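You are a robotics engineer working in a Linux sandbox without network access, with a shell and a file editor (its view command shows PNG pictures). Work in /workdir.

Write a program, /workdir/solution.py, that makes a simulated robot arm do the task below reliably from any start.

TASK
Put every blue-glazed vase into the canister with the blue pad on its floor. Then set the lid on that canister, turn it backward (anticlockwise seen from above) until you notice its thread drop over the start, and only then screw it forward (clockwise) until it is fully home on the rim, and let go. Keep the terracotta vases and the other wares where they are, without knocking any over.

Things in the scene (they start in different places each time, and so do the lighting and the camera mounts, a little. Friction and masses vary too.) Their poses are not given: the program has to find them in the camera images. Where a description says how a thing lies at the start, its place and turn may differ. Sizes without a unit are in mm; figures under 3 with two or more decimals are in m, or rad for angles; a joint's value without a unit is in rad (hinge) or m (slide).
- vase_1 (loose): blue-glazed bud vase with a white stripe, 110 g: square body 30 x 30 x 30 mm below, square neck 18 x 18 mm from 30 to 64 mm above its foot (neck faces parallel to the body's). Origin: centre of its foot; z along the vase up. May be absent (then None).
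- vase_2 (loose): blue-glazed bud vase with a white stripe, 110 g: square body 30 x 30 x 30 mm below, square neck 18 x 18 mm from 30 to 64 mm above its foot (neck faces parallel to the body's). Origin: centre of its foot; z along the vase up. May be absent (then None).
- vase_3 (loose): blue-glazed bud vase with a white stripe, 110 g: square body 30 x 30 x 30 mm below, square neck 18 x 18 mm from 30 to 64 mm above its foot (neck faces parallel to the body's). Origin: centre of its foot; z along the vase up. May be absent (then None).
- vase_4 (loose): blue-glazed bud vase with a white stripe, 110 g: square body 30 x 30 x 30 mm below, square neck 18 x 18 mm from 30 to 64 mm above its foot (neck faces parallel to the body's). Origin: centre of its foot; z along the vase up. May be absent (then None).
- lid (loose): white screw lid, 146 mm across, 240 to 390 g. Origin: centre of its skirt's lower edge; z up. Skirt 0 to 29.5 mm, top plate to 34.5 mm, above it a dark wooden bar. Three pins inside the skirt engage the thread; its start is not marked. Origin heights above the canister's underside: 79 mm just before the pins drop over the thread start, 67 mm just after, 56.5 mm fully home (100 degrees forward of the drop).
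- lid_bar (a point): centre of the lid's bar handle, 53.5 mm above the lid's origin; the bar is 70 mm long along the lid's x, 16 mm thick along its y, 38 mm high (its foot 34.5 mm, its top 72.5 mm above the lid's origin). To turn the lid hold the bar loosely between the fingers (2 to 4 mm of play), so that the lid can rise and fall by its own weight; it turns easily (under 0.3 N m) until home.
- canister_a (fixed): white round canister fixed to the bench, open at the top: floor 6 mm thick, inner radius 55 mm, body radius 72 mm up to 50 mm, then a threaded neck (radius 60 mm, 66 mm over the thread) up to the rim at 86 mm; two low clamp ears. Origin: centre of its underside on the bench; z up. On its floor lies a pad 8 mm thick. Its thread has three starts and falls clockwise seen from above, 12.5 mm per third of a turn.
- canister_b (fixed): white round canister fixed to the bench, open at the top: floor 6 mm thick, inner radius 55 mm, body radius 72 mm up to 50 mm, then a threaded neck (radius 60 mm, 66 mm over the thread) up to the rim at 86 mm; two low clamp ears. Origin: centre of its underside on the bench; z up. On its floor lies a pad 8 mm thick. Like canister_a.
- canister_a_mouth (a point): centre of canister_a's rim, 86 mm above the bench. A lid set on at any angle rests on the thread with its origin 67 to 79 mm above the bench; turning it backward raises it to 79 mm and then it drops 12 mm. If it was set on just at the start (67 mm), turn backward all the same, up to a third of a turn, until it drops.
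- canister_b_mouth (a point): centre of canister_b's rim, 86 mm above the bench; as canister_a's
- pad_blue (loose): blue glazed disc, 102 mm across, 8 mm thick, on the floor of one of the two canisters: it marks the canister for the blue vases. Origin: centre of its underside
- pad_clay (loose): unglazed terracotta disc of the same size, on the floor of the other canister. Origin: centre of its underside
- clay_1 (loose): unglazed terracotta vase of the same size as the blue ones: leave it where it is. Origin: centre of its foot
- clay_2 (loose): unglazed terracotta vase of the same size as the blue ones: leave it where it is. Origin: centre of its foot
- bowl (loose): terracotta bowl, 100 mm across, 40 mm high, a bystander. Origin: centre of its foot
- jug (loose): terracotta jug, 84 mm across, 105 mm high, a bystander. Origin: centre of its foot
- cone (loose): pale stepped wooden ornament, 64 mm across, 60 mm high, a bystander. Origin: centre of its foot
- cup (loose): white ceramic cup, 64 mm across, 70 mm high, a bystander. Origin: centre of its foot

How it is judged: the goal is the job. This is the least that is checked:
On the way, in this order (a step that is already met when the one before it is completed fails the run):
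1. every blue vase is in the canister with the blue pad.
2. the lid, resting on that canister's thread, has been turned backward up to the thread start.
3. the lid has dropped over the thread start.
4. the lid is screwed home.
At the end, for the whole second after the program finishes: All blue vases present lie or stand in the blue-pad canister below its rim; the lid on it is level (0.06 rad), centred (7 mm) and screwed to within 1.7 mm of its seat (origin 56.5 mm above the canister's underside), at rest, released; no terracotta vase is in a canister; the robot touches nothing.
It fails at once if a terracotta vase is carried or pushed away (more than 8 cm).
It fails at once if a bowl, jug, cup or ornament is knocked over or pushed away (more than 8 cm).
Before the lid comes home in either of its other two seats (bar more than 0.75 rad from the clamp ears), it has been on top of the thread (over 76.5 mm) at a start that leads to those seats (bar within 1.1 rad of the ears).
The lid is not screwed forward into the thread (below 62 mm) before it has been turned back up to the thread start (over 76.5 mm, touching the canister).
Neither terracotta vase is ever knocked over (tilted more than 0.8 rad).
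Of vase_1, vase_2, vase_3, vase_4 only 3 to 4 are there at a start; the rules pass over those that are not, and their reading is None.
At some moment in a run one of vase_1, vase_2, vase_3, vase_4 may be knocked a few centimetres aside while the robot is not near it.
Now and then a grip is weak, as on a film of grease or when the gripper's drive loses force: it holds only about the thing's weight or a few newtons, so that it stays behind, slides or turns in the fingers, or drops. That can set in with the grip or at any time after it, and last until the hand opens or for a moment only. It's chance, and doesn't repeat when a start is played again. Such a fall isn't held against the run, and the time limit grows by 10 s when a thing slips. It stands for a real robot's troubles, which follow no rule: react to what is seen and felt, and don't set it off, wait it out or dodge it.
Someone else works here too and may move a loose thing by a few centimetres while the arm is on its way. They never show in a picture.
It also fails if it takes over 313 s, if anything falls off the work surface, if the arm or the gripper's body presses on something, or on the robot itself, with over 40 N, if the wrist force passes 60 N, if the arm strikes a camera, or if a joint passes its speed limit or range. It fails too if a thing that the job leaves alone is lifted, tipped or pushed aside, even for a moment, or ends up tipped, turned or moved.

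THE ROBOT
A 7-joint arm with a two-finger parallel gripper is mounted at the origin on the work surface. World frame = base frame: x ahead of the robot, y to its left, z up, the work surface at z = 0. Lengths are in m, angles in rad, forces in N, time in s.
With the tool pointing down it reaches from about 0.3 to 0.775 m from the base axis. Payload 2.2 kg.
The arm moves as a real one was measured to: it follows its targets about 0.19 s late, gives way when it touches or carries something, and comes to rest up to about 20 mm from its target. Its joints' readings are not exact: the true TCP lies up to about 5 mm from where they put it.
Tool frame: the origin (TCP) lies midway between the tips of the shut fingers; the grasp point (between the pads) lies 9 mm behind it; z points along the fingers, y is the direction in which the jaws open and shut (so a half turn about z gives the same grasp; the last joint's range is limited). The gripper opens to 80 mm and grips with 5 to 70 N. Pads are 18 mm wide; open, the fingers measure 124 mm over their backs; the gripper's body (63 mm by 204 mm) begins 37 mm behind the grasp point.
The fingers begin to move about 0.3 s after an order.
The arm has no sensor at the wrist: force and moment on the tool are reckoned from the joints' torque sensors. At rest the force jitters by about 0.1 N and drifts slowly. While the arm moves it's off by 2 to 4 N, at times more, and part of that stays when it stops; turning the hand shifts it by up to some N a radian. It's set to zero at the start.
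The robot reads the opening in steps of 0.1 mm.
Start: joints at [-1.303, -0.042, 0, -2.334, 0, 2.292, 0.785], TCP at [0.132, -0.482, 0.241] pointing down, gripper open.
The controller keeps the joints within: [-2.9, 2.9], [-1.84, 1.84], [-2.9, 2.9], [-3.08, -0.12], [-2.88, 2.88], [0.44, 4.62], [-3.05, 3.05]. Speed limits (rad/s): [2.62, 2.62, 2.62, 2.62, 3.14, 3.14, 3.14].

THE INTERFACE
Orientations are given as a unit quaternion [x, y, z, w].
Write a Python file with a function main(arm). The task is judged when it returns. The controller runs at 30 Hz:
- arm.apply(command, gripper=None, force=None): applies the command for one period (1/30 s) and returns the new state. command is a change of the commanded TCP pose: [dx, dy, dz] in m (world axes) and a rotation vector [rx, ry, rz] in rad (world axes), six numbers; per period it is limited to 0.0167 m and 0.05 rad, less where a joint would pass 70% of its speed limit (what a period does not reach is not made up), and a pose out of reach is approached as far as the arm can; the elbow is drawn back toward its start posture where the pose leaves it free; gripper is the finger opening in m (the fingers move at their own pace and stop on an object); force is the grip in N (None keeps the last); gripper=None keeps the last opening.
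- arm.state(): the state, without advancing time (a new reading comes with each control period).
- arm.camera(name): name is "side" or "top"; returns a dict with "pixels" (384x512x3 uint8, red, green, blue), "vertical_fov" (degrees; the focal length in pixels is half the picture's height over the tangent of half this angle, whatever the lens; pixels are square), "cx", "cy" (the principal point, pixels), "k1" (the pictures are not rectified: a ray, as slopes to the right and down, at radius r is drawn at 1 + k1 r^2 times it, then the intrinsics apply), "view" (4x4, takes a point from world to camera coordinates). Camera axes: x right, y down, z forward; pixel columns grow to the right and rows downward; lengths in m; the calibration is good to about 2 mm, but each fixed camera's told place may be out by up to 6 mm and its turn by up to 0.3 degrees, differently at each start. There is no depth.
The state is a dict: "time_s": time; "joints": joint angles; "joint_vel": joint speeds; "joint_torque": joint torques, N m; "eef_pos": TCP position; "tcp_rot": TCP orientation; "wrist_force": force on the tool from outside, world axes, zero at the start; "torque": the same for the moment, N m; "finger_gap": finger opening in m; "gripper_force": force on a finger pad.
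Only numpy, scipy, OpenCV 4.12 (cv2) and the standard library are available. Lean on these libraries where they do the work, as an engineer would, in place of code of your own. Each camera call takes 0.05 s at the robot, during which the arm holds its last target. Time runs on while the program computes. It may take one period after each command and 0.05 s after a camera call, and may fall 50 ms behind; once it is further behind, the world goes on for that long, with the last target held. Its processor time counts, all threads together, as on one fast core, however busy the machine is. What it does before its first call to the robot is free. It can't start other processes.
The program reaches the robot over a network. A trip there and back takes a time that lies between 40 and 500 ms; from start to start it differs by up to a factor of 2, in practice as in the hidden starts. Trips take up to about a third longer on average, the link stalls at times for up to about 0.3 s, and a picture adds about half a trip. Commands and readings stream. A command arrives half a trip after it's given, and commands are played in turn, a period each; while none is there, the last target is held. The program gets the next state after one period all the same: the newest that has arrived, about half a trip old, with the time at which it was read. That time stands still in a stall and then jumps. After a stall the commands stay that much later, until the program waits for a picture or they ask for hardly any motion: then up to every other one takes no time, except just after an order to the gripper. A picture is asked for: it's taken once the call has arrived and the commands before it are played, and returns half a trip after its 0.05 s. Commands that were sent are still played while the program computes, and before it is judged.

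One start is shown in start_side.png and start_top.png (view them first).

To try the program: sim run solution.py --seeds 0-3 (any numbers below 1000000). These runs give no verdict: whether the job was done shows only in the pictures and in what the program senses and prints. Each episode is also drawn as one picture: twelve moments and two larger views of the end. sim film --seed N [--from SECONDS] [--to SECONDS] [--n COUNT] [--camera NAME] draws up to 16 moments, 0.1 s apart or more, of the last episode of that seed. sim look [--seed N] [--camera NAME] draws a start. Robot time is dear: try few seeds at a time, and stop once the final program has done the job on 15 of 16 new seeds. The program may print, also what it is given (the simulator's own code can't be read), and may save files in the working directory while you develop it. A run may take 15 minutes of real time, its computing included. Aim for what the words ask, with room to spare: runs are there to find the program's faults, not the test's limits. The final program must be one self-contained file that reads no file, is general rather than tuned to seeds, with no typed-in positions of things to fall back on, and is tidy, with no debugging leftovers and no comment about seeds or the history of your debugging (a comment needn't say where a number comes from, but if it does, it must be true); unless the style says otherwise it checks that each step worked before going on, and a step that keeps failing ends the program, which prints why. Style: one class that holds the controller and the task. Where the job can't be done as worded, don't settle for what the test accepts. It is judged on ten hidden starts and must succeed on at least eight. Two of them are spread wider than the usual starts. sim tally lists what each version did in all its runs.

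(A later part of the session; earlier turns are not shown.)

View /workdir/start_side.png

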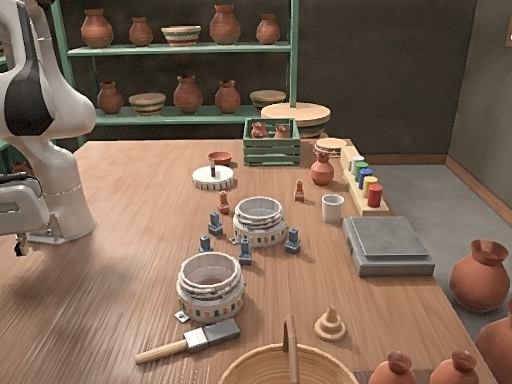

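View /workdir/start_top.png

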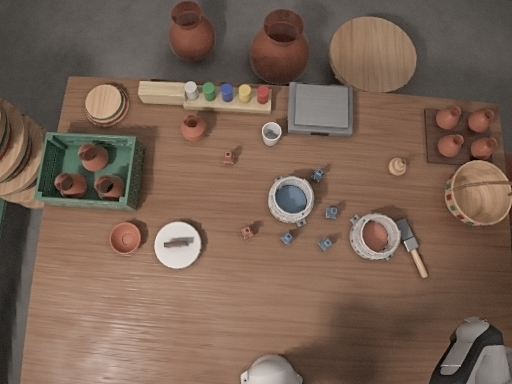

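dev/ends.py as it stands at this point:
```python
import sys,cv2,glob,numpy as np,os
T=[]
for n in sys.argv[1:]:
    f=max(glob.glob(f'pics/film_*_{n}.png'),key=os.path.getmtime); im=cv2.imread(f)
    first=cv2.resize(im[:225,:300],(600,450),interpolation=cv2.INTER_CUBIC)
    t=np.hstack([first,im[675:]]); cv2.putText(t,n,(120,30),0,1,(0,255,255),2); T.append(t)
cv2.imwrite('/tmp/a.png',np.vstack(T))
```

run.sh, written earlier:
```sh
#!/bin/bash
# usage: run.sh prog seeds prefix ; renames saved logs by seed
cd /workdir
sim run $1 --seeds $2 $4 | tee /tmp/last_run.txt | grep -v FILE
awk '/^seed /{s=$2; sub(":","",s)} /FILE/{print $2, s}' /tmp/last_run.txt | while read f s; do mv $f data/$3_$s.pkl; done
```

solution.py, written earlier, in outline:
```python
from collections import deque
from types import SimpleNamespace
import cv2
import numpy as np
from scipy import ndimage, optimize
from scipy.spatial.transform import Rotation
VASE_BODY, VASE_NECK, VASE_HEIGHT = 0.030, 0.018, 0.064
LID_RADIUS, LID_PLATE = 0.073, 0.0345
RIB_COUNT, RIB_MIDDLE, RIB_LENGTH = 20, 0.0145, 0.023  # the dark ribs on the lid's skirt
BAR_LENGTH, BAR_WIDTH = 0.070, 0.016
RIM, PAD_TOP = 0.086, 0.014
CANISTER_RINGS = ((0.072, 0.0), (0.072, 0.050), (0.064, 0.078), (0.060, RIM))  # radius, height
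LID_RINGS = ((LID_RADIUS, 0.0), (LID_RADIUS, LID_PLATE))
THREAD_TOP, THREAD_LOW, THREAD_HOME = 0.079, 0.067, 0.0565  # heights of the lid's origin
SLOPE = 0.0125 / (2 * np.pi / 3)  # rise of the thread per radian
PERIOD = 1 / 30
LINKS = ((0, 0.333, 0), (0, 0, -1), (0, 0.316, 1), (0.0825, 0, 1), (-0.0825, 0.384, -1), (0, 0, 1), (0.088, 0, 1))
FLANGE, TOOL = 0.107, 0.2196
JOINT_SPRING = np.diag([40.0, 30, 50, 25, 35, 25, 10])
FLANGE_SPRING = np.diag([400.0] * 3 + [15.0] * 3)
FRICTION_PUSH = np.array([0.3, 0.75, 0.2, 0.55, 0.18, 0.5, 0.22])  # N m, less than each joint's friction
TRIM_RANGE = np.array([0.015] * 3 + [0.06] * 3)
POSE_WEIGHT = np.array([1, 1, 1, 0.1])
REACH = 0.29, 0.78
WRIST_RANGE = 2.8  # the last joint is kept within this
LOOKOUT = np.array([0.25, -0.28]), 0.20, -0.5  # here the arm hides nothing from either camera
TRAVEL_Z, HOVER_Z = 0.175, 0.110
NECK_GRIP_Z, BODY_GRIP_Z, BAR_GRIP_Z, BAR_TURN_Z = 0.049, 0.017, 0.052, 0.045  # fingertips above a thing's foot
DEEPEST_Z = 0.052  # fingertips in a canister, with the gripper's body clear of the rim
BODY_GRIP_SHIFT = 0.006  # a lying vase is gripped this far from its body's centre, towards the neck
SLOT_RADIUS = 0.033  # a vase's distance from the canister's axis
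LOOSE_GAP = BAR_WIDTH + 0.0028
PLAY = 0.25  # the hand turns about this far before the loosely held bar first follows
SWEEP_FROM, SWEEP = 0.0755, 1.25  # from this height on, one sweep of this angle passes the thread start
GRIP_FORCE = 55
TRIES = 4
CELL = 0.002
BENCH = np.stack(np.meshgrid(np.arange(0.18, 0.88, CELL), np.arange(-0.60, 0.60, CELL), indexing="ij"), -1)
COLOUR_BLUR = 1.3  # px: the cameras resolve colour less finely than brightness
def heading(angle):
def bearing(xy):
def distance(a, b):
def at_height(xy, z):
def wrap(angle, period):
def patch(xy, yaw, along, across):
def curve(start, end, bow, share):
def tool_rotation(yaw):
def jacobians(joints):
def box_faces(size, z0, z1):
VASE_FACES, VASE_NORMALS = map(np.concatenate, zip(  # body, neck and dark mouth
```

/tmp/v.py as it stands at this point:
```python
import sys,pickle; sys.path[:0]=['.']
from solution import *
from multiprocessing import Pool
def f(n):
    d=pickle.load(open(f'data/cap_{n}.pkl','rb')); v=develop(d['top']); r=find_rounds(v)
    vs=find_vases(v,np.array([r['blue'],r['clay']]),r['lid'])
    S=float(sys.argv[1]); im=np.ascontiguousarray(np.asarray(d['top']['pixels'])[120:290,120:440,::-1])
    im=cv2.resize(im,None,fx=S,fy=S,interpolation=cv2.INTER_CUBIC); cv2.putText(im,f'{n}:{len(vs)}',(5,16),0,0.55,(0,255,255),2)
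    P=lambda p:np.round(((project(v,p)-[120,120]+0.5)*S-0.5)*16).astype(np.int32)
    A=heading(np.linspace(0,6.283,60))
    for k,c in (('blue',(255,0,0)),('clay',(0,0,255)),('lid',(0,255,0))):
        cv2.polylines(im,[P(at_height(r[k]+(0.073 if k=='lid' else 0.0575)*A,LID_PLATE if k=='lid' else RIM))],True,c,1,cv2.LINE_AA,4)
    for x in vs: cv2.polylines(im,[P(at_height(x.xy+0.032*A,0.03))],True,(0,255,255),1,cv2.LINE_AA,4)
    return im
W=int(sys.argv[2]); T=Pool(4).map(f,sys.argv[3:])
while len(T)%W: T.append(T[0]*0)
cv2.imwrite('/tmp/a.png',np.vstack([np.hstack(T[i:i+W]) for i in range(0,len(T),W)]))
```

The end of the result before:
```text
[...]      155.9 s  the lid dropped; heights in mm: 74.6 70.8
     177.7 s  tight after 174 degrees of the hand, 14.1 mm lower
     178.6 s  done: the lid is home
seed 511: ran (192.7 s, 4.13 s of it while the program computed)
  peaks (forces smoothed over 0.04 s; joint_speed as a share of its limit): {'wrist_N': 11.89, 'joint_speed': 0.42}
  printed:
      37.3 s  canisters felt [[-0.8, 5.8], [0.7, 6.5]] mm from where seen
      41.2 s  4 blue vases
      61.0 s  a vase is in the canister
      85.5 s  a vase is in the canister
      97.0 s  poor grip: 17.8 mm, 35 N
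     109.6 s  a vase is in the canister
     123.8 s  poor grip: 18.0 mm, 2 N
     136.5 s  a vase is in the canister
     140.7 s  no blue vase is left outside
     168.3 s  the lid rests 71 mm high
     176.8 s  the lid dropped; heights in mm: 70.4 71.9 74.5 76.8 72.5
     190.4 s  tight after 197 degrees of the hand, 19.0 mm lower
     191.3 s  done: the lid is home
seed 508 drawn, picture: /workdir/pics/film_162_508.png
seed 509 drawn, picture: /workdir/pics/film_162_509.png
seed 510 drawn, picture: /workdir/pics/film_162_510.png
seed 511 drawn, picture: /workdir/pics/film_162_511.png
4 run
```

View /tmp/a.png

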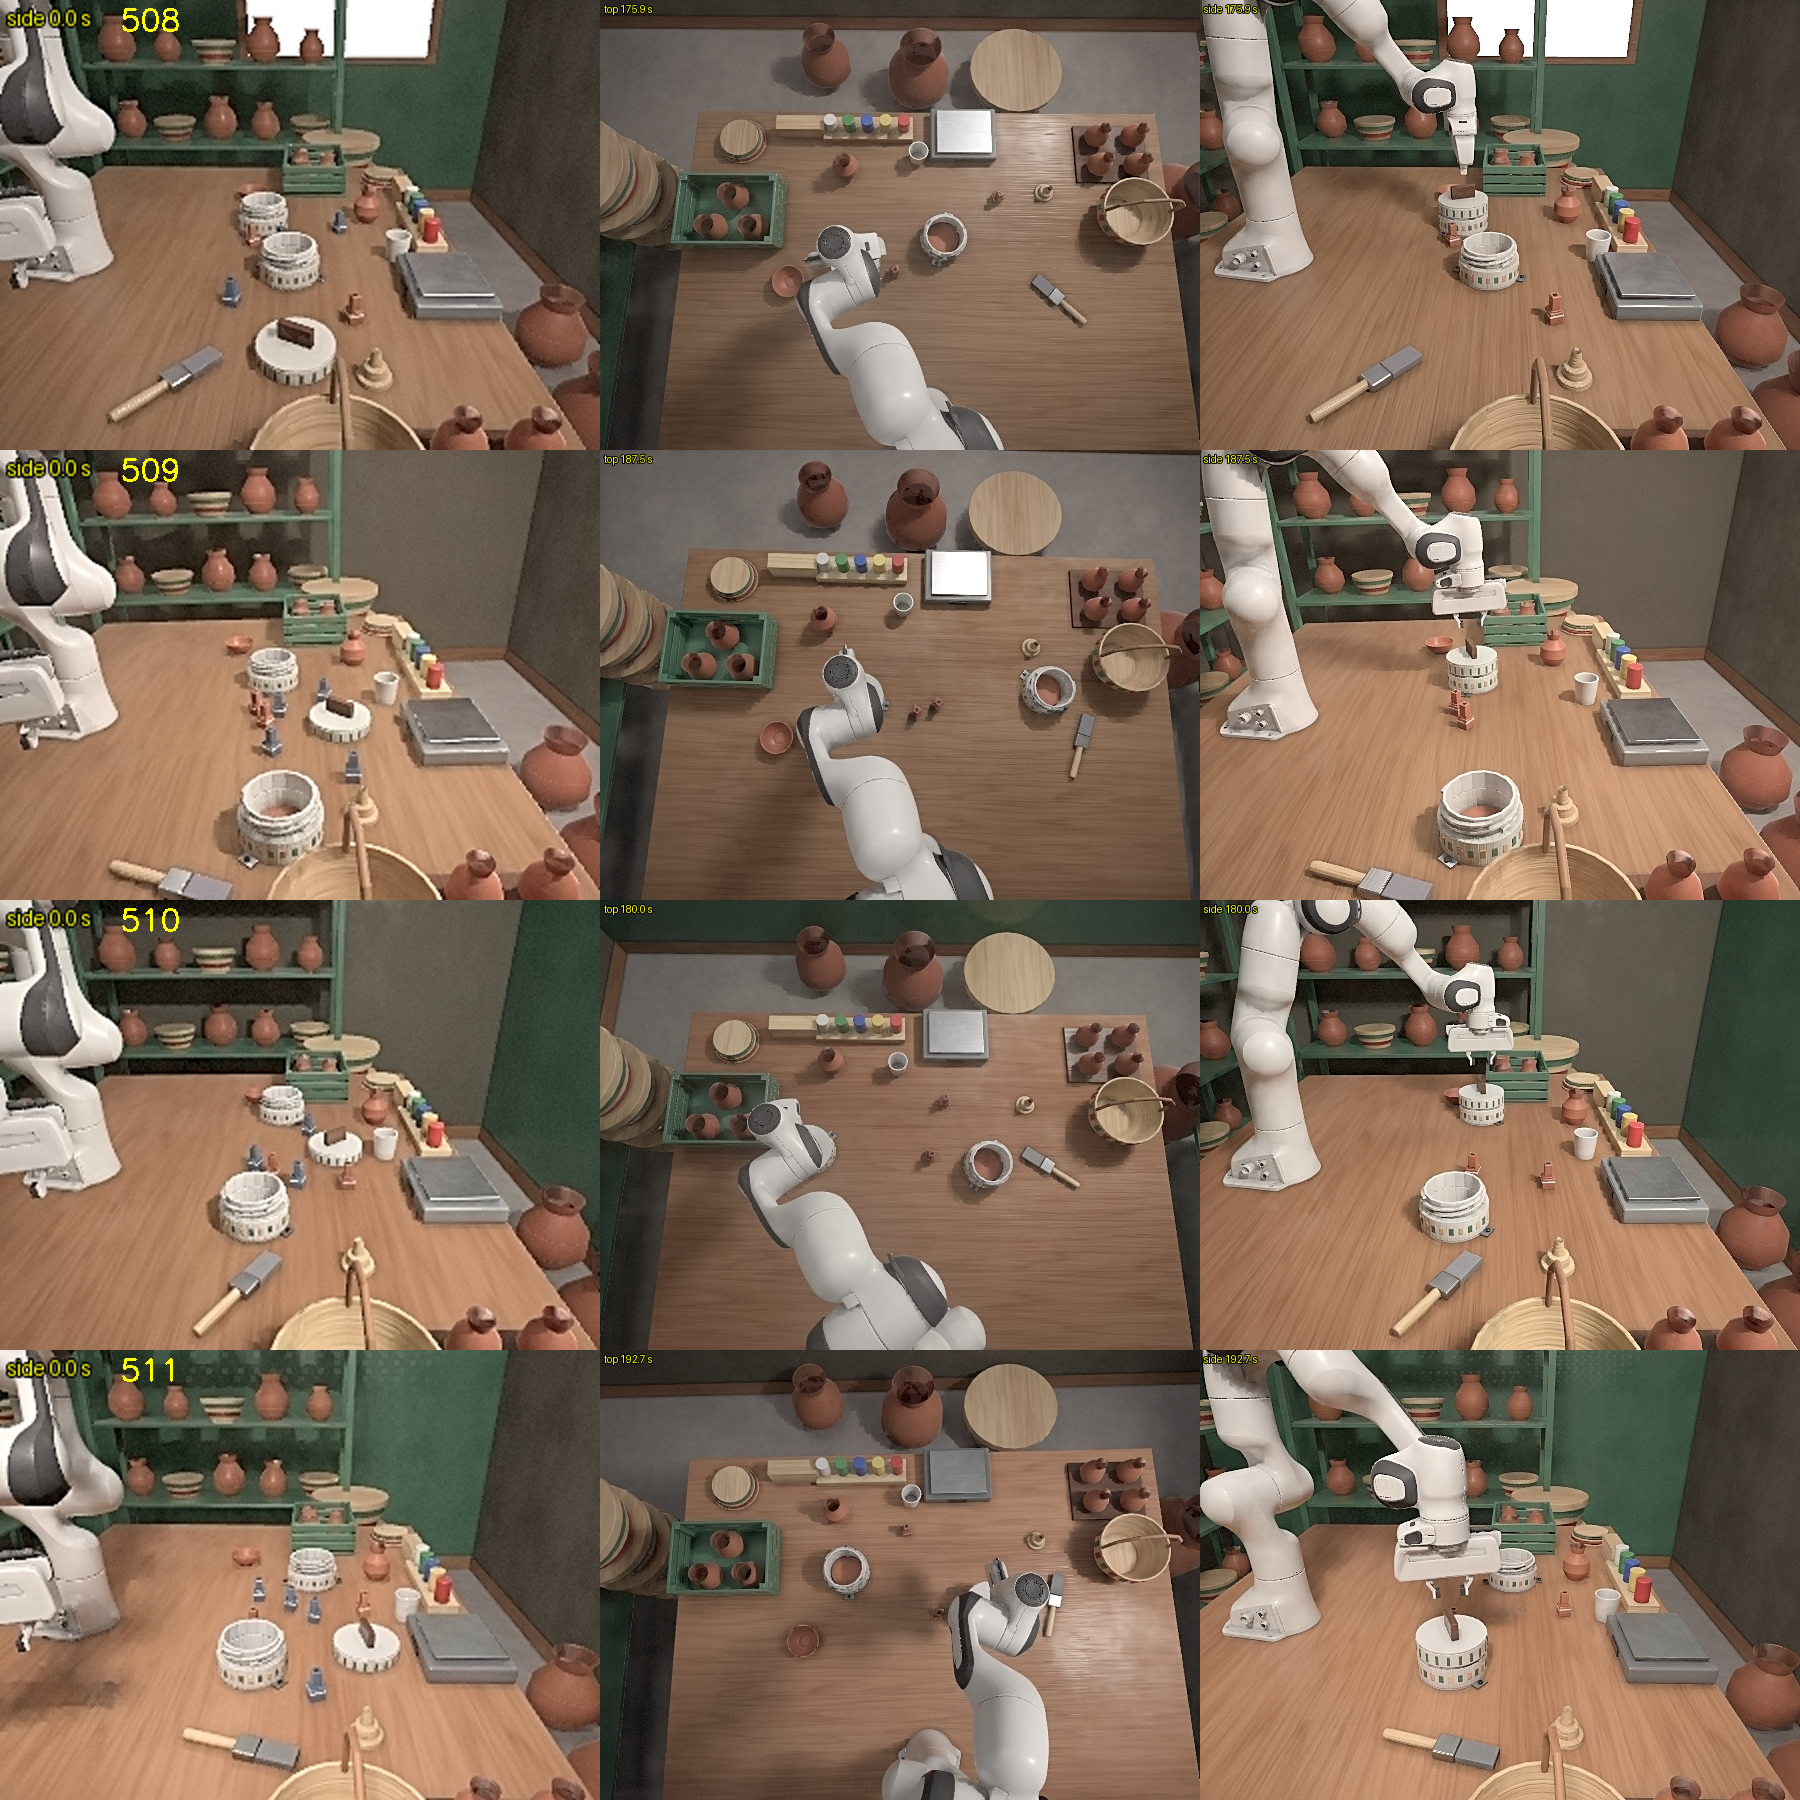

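```bash
cd /workdir && sim run solution.py --seeds 512-515 && python3 dev/ends.py 512 513 514 515
```

View /tmp/a.png

```text
seed 512: ran (179.62 s, 4.48 s of it while the program computed)
  peaks (forces smoothed over 0.04 s; joint_speed as a share of its limit): {'wrist_N': 8.47, 'joint_speed': 0.42}; upsets: ['vase_2 knocked at 48.6 s']
  printed:
      31.5 s  canisters felt [[2.6, 0.6], [1.6, 1.4]] mm from where seen
      38.0 s  4 blue vases
      58.1 s  a vase is in the canister
      82.2 s  a vase is in the canister
     105.4 s  a vase is in the canister
     128.6 s  a vase is in the canister
     132.3 s  no blue vase is left outside
     158.8 s  the lid rests 72 mm high
     165.9 s  the lid dropped; heights in mm: 71.8 73.6 75.8 70.2
     177.4 s  tight after 176 degrees of the hand, 13.1 mm lower
     178.3 s  done: the lid is home
seed 513: ran (175.31 s, 3.56 s of it while the program computed)
  peaks (forces smoothed over 0.04 s; joint_speed as a share of its limit): {'wrist_N': 10.68, 'joint_speed': 0.41}; upsets: ['vase_1 was moved 31 mm at 3.2 s']
  printed:
      32.1 s  canisters felt [[-2.7, -2.0], [-3.5, -2.5]] mm from where seen
      38.0 s  4 blue vases
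      57.5 s  a vase is in the canister
      79.6 s  a vase is in the canister
     101.5 s  a vase is in the canister
     121.9 s  a vase is in the canister
     125.2 s  no blue vase is left outside
     150.6 s  the lid rests 74 mm high
     158.6 s  the lid dropped; heights in mm: 73.5 74.2 74.9 71.0
     173.0 s  tight after 204 degrees of the hand, 16.3 mm lower
     173.9 s  done: the lid is home
seed 514: ran (153.35 s, 2.74 s of it while the program computed)
  peaks (forces smoothed over 0.04 s; joint_speed as a share of its limit): {'wrist_N': 15.12, 'joint_speed': 0.41}
  printed:
      32.3 s  canisters felt [[-2.3, 3.5], [-2.6, 4.9]] mm from where seen
      36.5 s  3 blue vases
      56.6 s  a vase is in the canister
      80.9 s  a vase is in the canister
     101.6 s  a vase is in the canister
     105.3 s  no blue vase is left outside
     131.8 s  the lid rests 72 mm high
     139.1 s  the lid dropped; heights in mm: 71.4 72.1 75.7 70.3
     151.1 s  tight after 176 degrees of the hand, 14.6 mm lower
     152.0 s  done: the lid is home
seed 515: ran (190.82 s, 4.0 s of it while the program computed)
  peaks (forces smoothed over 0.04 s; joint_speed as a share of its limit): {'wrist_N': 16.81, 'joint_speed': 0.43}; upsets: ['vase_2 knocked at 36.8 s']
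  printed:
      40.0 s  canisters felt [[-8.3, 5.3], [-8.1, 4.3]] mm from where seen
      45.9 s  4 blue vases
      66.5 s  a vase is in the canister
      90.1 s  a vase is in the canister
     114.3 s  a vase is in the canister
     138.6 s  a vase is in the canister
     143.4 s  no blue vase is left outside
     171.0 s  the lid rests 74 mm high
     176.8 s  the lid dropped; heights in mm: 74.5 75.0 69.7
     188.6 s  tight after 172 degrees of the hand, 13.4 mm lower
     189.5 s  done: the lid is home
seed 512 drawn, picture: /workdir/pics/film_166_512.png
seed 513 drawn, picture: /workdir/pics/film_166_513.png
seed 514 drawn, picture: /workdir/pics/film_166_514.png
seed 515 drawn, picture: /workdir/pics/film_166_515.png
4 run
```

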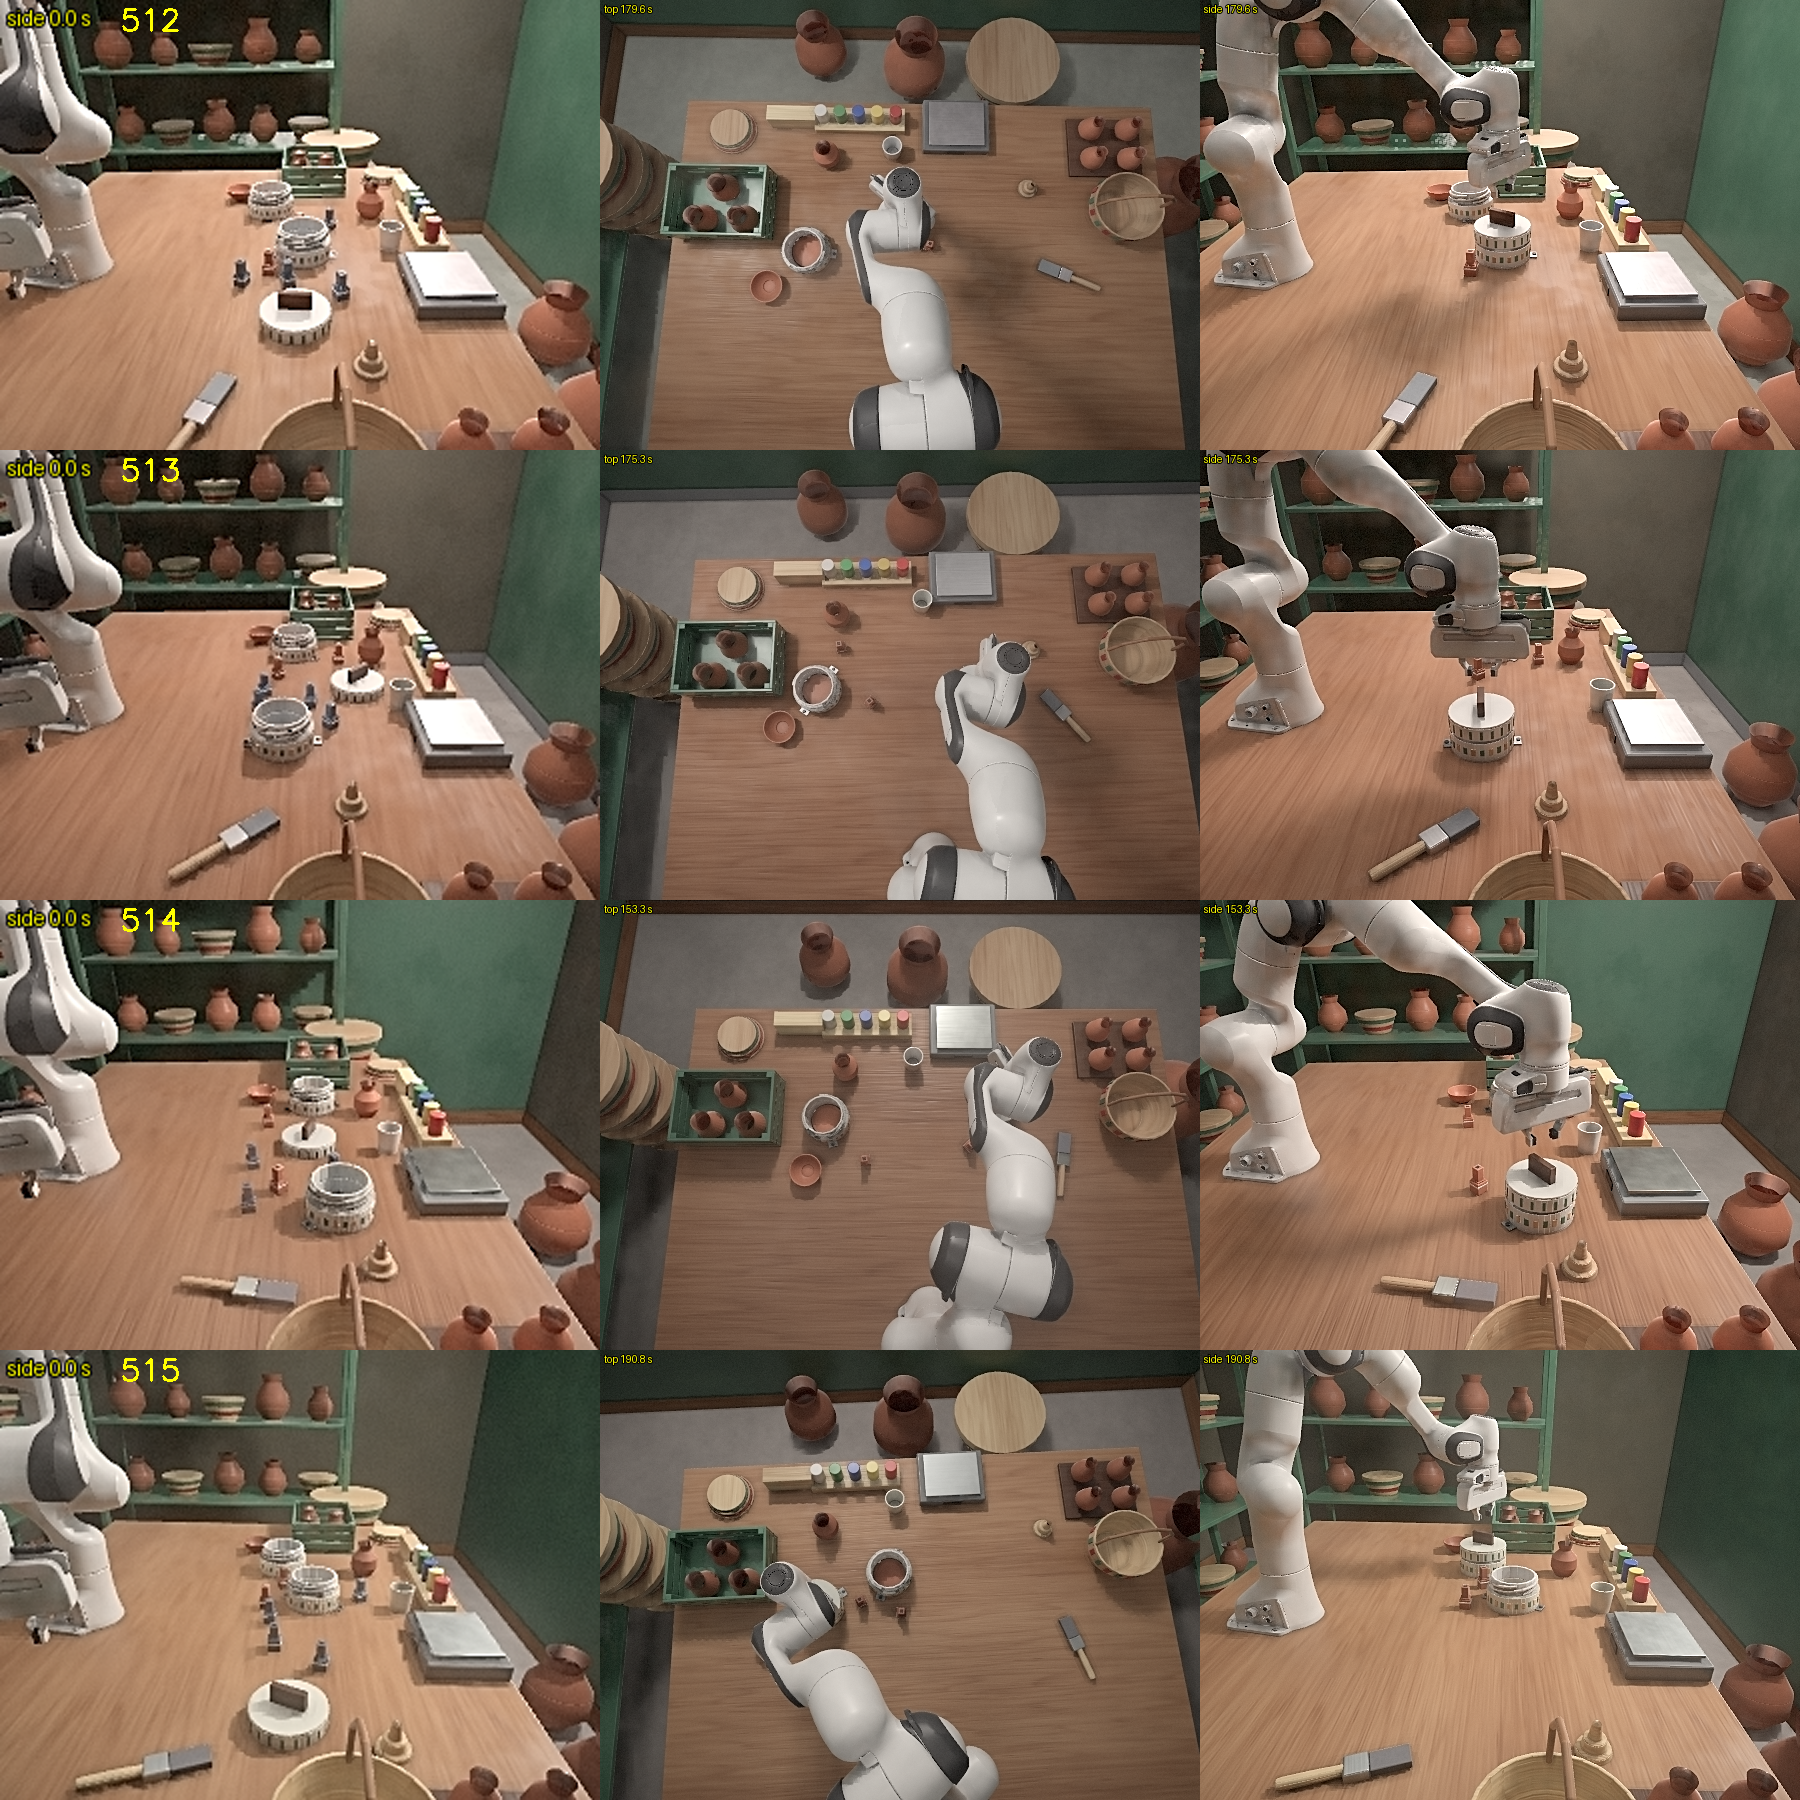

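```bash
cd /workdir && mkdir -p ends && for n in $(seq 500 515); do cp $(ls -t pics/film_*_$n.png | head -1) ends/$n.png; done; sim tally | tail -6; dev/run.sh dev/cap.py 500-515 cap | tail -1; cat > dev/seat.py <<'E'
import sys,pickle; sys.path[:0]=['.']
from solution import *
T=[]
for n in range(500,516):
    d=pickle.load(open(f'data/cap_{n}.pkl','rb')); top=develop(d['top']); r=find_rounds(top); c=r['blue']
    nv=len(find_vases(top,np.array([r['blue'],r['clay']]),r['lid']))
    A=np.radians(np.arange(0,180,0.5))
    pts=np.array([np.concatenate([patch(c,a,s*np.linspace(0.076,0.094,7),np.linspace(-0.009,0.009,7)) for s in (1,-1)]) for a in A])
    e=sample(top.tint,project(top,at_height(pts,0.006))).mean((1,2))
    # remove the canister's own silhouette by averaging only where the body does not hide the bench
    px=project(top,at_height(pts,0.006)); mask=np.zeros(top.tint.shape,np.uint8)
    H=heading(np.linspace(0,6.283,80)); hull=cv2.convexHull(np.round(np.concatenate([project(top,at_height(c+(q+0.002)*H,z)) for q,z in CANISTER_RINGS])).astype(np.int32)); cv2.fillConvexPoly(mask,hull,1)
    w=1-sample(mask.astype(float),px); e=(w*sample(top.tint,px)).sum((1,2))/w.sum((1,2))
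    ear=A[np.argmax(ndimage.gaussian_filter1d(e,4,mode='wrap'))]
    im=cv2.resize(cv2.imread(f'ends/{n}.png')[675:,600:],(512,384),interpolation=cv2.INTER_AREA)
    s=dict(d['side']); s['pixels']=im[...,::-1]; v=develop(s)
    u=project(v,at_height(c,0.11)).astype(int); F=4; R=30
    crop=lambda p:cv2.resize(p[u[1]-R:u[1]+R,u[0]-R:u[0]+R],None,fx=F,fy=F,interpolation=cv2.INTER_CUBIC)
    sh=crop(v.shade)
    def poly(a,off):
        P=patch(c,a,[-0.035,0.035],[-0.008,0.008]).reshape(-1,2)
        q=np.concatenate([project(v,at_height(P,THREAD_HOME+z)) for z in (0.0345,0.0725)])+off
        return cv2.convexHull(np.round(((q-u+R+0.5)*F-0.5)*16).astype(np.int32))
    plate=np.zeros(sh.shape,np.uint8); cv2.fillConvexPoly(plate,np.round((project(v,at_height(c+0.062*H,0.091))-u+R+0.5)*F-0.5).astype(np.int32),1)
    lo,hi=np.percentile(sh[plate>0],[8,80]); tn=crop(v.tint)
    dark=np.clip((hi-sh)/(hi-lo)-0.55,-0.4,0.4)*np.where(plate>0,1,0.4)
    def sc(a,off):
        m=np.zeros(sh.shape,np.uint8); cv2.fillConvexPoly(m,poly(a,off),1,shift=4); return dark[m>0].sum()
    best=max(((sc(a,np.array([i,j])),a,i,j) for a in np.radians(np.arange(0,180,2)) for i in np.arange(-4,4.1,.5) for j in np.arange(-4,4.1,1)))
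    print(n,nv,'ear %.0f bar %.0f diff mod 60: %.0f'%(np.degrees(ear),np.degrees(best[1]),np.degrees(wrap(best[1]-ear,np.pi/3))))
    t=crop(im).copy(); cv2.polylines(t,[poly(best[1],np.array(best[2:]))],True,(0,255,0),1,cv2.LINE_AA,4); cv2.putText(t,str(n),(3,15),0,.5,(0,255,255),2)
    k=project(top,at_height(c,0.02)).astype(int); t2=cv2.resize(np.ascontiguousarray(np.asarray(d['top']['pixels'])[k[1]-40:k[1]+40,k[0]-40:k[0]+40,::-1]),None,fx=3,fy=3,interpolation=cv2.INTER_CUBIC)
    for sg in (1,-1): cv2.circle(t2,tuple(np.round((project(top,at_height(c+sg*0.085*heading(ear),0.006))-k+40.5)*3).astype(int).tolist()),12,(0,255,0),1)
    T.append(np.hstack([t,t2]))
cv2.imwrite('/tmp/a.png',np.vstack([np.hstack(T[i:i+4]) for i in range(0,16,4)]))
E
OMP_NUM_THREADS=1 python3 dev/seat.py
```

View /tmp/a.png

```text
version 11, dev/cur.py: 4 runs, on seeds 104-107; peak wrist force 52 N, highest fall 97 mm, largest shift of a thing to be left alone 0 mm
version 12, dev/cur.py: 2 runs, on seeds 108-109; peak wrist force 15 N, highest fall 8 mm, largest shift of a thing to be left alone 0 mm
version 13, dev/cur.py: 4 runs, on seeds 110-113; peak wrist force 31 N, highest fall 25 mm, largest shift of a thing to be left alone 0 mm
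version 14, solution.py: 4 runs, on seeds 200-203; peak wrist force 13 N, highest fall 3 mm, largest shift of a thing to be left alone 0 mm
version 15, solution.py: 4 runs, on seeds 300-303; peak wrist force 18 N, highest fall 0 mm, largest shift of a thing to be left alone 0 mm
version 16, solution.py as it stands: 18 runs, on seeds 416,419,500-515; peak wrist force 19 N, highest fall 4 mm, largest shift of a thing to be left alone 0 mm
16 run
500 3 ear 140 bar 38 diff mod 60: 18
501 3 ear 114 bar 138 diff mod 60: 24
502 4 ear 167 bar 130 diff mod 60: 23
503 4 ear 6 bar 44 diff mod 60: -22
504 3 ear 133 bar 90 diff mod 60: 17
505 4 ear 119 bar 138 diff mod 60: 19
506 4 ear 24 bar 110 diff mod 60: 25
507 3 ear 142 bar 148 diff mod 60: 7
508 3 ear 50 bar 16 diff mod 60: 26
509 4 ear 76 bar 104 diff mod 60: 28
510 3 ear 134 bar 172 diff mod 60: -22
511 4 ear 140 bar 108 diff mod 60: 27
512 4 ear 178 bar 138 diff mod 60: 20
513 4 ear 0 bar 94 diff mod 60: -26
514 3 ear 34 bar 116 diff mod 60: 22
515 4 ear 123 bar 148 diff mod 60: 25
```

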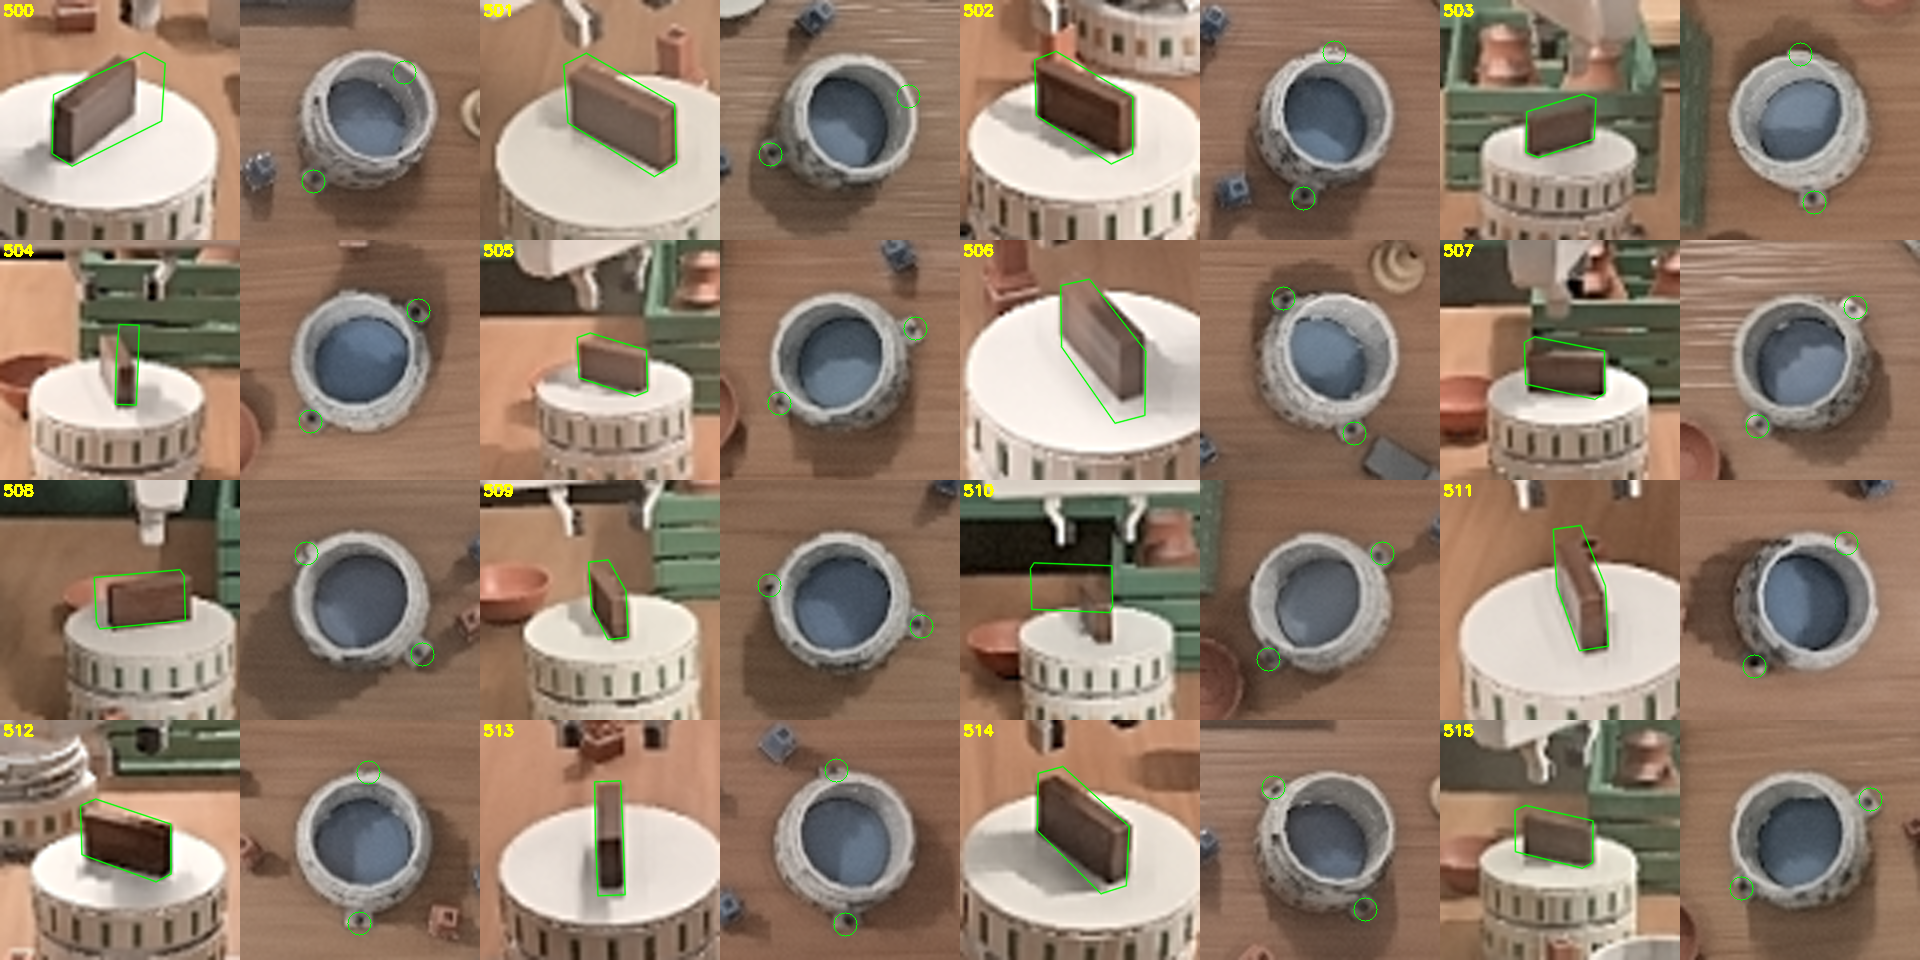

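```bash
cd /workdir && cat > /tmp/s.py <<'E'
import sys,pickle; sys.path[:0]=['.']
from solution import *
ear=dict(zip(range(500,516),[140,114,167,6,133,119,24,142,50,76,134,140,178,0,34,123]))
# last felt rest height, first camera height, whether the lid was re-set 0.9 rad earlier
R={500:(75,76.4,1),501:(68,67.2,0),502:(71,71.4,0),503:(68,67.3,0),504:(71,71.8,1),505:(74,76.1,0),506:(72,71.9,0),507:(71,70.6,0),508:(67,67.9,0),509:(72,72.7,1),510:(74,74.6,1),511:(71,70.4,0),512:(72,71.8,0),513:(74,73.5,0),514:(72,71.4,0),515:(74,74.5,0)}
D=[]
for n,(f,c,k) in R.items():
    b=find_rounds(develop(pickle.load(open(f'data/cap_{n}.pkl','rb'))['top']))['blue']
    yaw=np.degrees(bearing(b)+0.3-0.9*k); drop=yaw-np.degrees(((f+c)/2-67)/1000/SLOPE)
    D.append(wrap(drop-ear[n],60)); print(n,round(D[-1]),end=' | ')
m=np.degrees(np.angle(np.exp(6j*np.radians(D)).mean()))/6
print('\ndrop rel. ears',m,'spread',np.std(wrap(np.array(D)-m,60)),'-> home at',(m-100)%60)
E
OMP_NUM_THREADS=1 python3 /tmp/s.py; md5sum solution.py; grep -n "print\|seed\|debug\|open(" solution.py
```

```text
500 22 | 501 -11 | 502 -29 | 503 -24 | 504 -10 | 505 -24 | 506 -21 | 507 -13 | 508 -9 | 509 -20 | 510 -22 | 511 -2 | 512 -22 | 513 -2 | 514 -21 | 515 -22 | 
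drop rel. ears -18.308574321776952 spread 9.232887743563541 -> home at 1.6914256782230552
654baf4ba4f29b9228248e60f4c70278  solution.py
406:        print(f"{self.state['time_s']:6.1f} s  {text}")
```

```bash
cd /workdir && cat dev/wrap.py dev/trk.py; python3 - <<'E'
import pickle,glob
for f in sorted(glob.glob('data/[a-gtv]*_*.pkl')):
    if 'cap' in f or 'dyn' in f: continue
    d=pickle.load(open(f,'rb'))
    try: print(f,len(d),len(d[0]),[(round(p[0]),p[1][0]) for p in d[1]][-14:])
    except Exception as e: print(f,type(d),e)
E
```

```text

# ---- development wrapper
import pickle, time, traceback
class Rec:
    def __init__(s, arm): s.a=arm; s.log=[]; s.pics=[]; s.p=None; s.hook=None
    def state(s): return s.a.state()
    def apply(s,c,gripper=None,force=None):
        if s.hook: gripper,force=s.hook(s.p,gripper,force)
        st=s.a.apply(c,gripper=gripper,force=force); s.log.append((st,s.p.goal.copy(),s.p.trim.copy(),(gripper,force))); return st
    def camera(s,n):
        c=s.a.camera(n); s.pics.append((sys._getframe(2).f_code.co_name,n,s.a.state(),s.p.goal.copy(),c)); return c
import sys
Packer=VasePacker
def setup(r): pass
def main(arm):
    cv2.setNumThreads(1); r=Rec(arm); setup(r); r.p=p=Packer(r)
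    try: p.run()
    except RuntimeError as e: p.report(f'stopped: {e}')
    except Exception: print(traceback.format_exc())
    f='data/tmp_%d.pkl'%time.time_ns(); print('FILE',f); pickle.dump((r.log,r.pics),open(f,'wb'))
import sys,pickle; sys.path[:0]=['dev','.']
from kin import *; from solution import *
log,pics=pickle.load(open(sys.argv[1],'rb')); t0,t1=map(float,sys.argv[2:4])
L=[l for l in log if t0<l[0]['time_s']<t1]; g=lambda k:np.array([l[0][k] for l in L]); G=np.array([l[1] for l in L]); X=g('eef_pos')
rad=G[:,:2]/np.linalg.norm(G[:,:2],axis=1)[:,None]; tan=rad@[[0,1],[-1,0]]; e=G[:,:2]-X[:,:2]
er=(R.from_euler('ZX',np.c_[G[:,3],G[:,3]*0+np.pi])*R.from_quat(g('tcp_rot')).inv()).as_rotvec(); T=np.array([l[2] for l in L])
rt=lambda e:np.c_[(e*rad).sum(1),(e*tan).sum(1)]
plot('/tmp/b.png',g('time_s'),[('z',np.c_[G[:,2],X[:,2]]),('e rad,tan,z',np.c_[rt(e),G[:,2]-X[:,2]].clip(-.005,.005)),('erot',er.clip(-.02,.02)),('trim',np.c_[rt(T[:,:2]),T[:,2]]),('trimrot',T[:,3:]),('q3',g('joints')[:,2]),('F',g('wrist_force')),('Tz',g('torque')[:,2]),('gf',g('gripper_force').clip(0,20))],H=140)
data/a_1.pkl <class 'tuple'> type str doesn't define __round__ method
data/a_2.pkl <class 'tuple'> type str doesn't define __round__ method
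data/a_3.pkl <class 'tuple'> type str doesn't define __round__ method
data/a_4.pkl <class 'tuple'> type str doesn't define __round__ method
data/b_21.pkl <class 'tuple'> type str doesn't define __round__ method
data/b_24.pkl <class 'tuple'> type str doesn't define __round__ method
data/b_32.pkl <class 'tuple'> type str doesn't define __round__ method
data/b_35.pkl <class 'tuple'> type str doesn't define __round__ method
data/c_100.pkl <class 'tuple'> type str doesn't define __round__ method
data/c_101.pkl <class 'tuple'> type str doesn't define __round__ method
data/c_102.pkl <class 'tuple'> type str doesn't define __round__ method
data/c_103.pkl <class 'tuple'> type str doesn't define __round__ method
data/d_101.pkl <class 'tuple'> type str doesn't define __round__ method
data/d_103.pkl <class 'tuple'> type str doesn't define __round__ method
data/e_105.pkl <class 'tuple'> type str doesn't define __round__ method
data/e_106.pkl <class 'tuple'> type str doesn't define __round__ method
data/e_107.pkl <class 'tuple'> type str doesn't define __round__ method
data/f_108.pkl <class 'tuple'> type str doesn't define __round__ method
data/f_109.pkl <class 'tuple'> type str doesn't define __round__ method
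data/g_110.pkl <class 'tuple'> type str doesn't define __round__ method
data/g_111.pkl <class 'tuple'> type str doesn't define __round__ method
data/g_112.pkl <class 'tuple'> type str doesn't define __round__ method
data/g_113.pkl <class 'tuple'> type str doesn't define __round__ method
data/t_2.pkl <class 'tuple'> type str doesn't define __round__ method
data/t_4.pkl <class 'tuple'> type str doesn't define __round__ method
data/v1_0.pkl <class 'tuple'> type str doesn't define __round__ method
```

```bash
cd /workdir && cat > dev/tight.py <<'E'
import sys,pickle,glob; sys.path[:0]=['.']
from solution import *
def ears(top,c):
    A=np.radians(np.arange(0,180,0.5))
    pts=np.array([np.concatenate([patch(c,a,s*np.linspace(0.076,0.094,7),np.linspace(-0.009,0.009,7)) for s in (1,-1)]) for a in A])
    px=project(top,at_height(pts,0.006)); mask=np.zeros(top.tint.shape,np.uint8)
    H=heading(np.linspace(0,6.283,80)); hull=cv2.convexHull(np.round(np.concatenate([project(top,at_height(c+(q+0.002)*H,z)) for q,z in CANISTER_RINGS])).astype(np.int32)); cv2.fillConvexPoly(mask,hull,1)
    w=1-sample(mask.astype(float),px); e=(w*sample(top.tint,px)).sum((1,2))/w.sum((1,2))
    return np.degrees(A[np.argmax(ndimage.gaussian_filter1d(e,4,mode='wrap'))])
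for f in 'a_1 a_3 b_21 b_24 b_32 b_35 c_100 c_102 c_103 d_101 d_103 e_105 e_106 e_107 f_108 f_109 g_110 g_111'.split():
    log,pics=pickle.load(open(f'data/{f}.pkl','rb'))
    tops=[p for p in pics if p[1]=='top']; top=develop(tops[0][4]); c=find_rounds(top)['blue']; ear=ears(top,c)
    yaw=np.degrees(np.unwrap([Rotation.from_quat(l[0]['tcp_rot']).as_euler('ZYX')[0] for l in log])); gf=np.array([l[0]['gripper_force'] for l in log]); gap=np.array([l[0]['finger_gap'] for l in log])
    loose=np.array([l[3][0] is not None and 0.018<l[3][0]<0.0199 for l in log])
    end=np.flatnonzero(loose)[-1]; i=end-150+np.argmin(yaw[end-150:end]); 
    j=end-150+np.argmax(gf[end-150:end]>8)
    o=f'{f} ear {ear:.0f} minhand-ear {wrap(yaw[i]-ear+30,60)-30:.0f} at8N {wrap(yaw[j]-ear+30,60)-30:.0f} (mod180 {wrap(yaw[i]-ear,180):.0f}) maxF {gf[end-150:end].max():.0f} gap {gap[i]*1000:.1f}'
    if tops[-1][2]['time_s']>log[end][0]['time_s']:
        b=np.degrees(bar_angle(develop(tops[-1][4]),c,THREAD_HOME)); o+=f' TOP bar-ear {wrap(b-ear,180):.0f}'
    print(o)
E
OMP_NUM_THREADS=1 python3 dev/tight.py
```

```text
a_1 ear 158 minhand-ear -47 at8N -37 (mod180 13) maxF 49 gap 20.3 TOP bar-ear 28
a_3 ear 128 minhand-ear -47 at8N -37 (mod180 -47) maxF 60 gap 21.6 TOP bar-ear -31
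b_21 ear 42 minhand-ear -44 at8N -35 (mod180 -44) maxF 40 gap 19.6
b_24 ear 34 minhand-ear -44 at8N -36 (mod180 16) maxF 41 gap 19.4
b_32 ear 117 minhand-ear -43 at8N -35 (mod180 77) maxF 33 gap 19.4
b_35 ear 160 minhand-ear -45 at8N -36 (mod180 -45) maxF 42 gap 19.6
c_100 ear 18 minhand-ear -43 at8N -36 (mod180 77) maxF 35 gap 20.2
c_102 ear 22 minhand-ear -44 at8N -35 (mod180 76) maxF 37 gap 20.4
c_103 ear 158 minhand-ear -45 at8N -37 (mod180 -45) maxF 35 gap 19.4
d_101 ear 72 minhand-ear -11 at8N -38 (mod180 -11) maxF 9 gap 18.8
d_103 ear 158 minhand-ear -41 at8N -41 (mod180 19) maxF 5 gap 18.8
e_105 ear 2 minhand-ear -44 at8N -35 (mod180 76) maxF 41 gap 19.6
e_106 ear 168 minhand-ear -46 at8N -37 (mod180 74) maxF 36 gap 21.3
e_107 ear 160 minhand-ear -42 at8N -35 (mod180 -42) maxF 39 gap 19.4
f_108 ear 140 minhand-ear -45 at8N -35 (mod180 75) maxF 50 gap 19.7
f_109 ear 121 minhand-ear -46 at8N -36 (mod180 -46) maxF 50 gap 19.7
g_110 ear 1 minhand-ear -43 at8N -36 (mod180 77) maxF 32 gap 19.4
g_111 ear 166 minhand-ear -43 at8N -36 (mod180 17) maxF 35 gap 19.4
```

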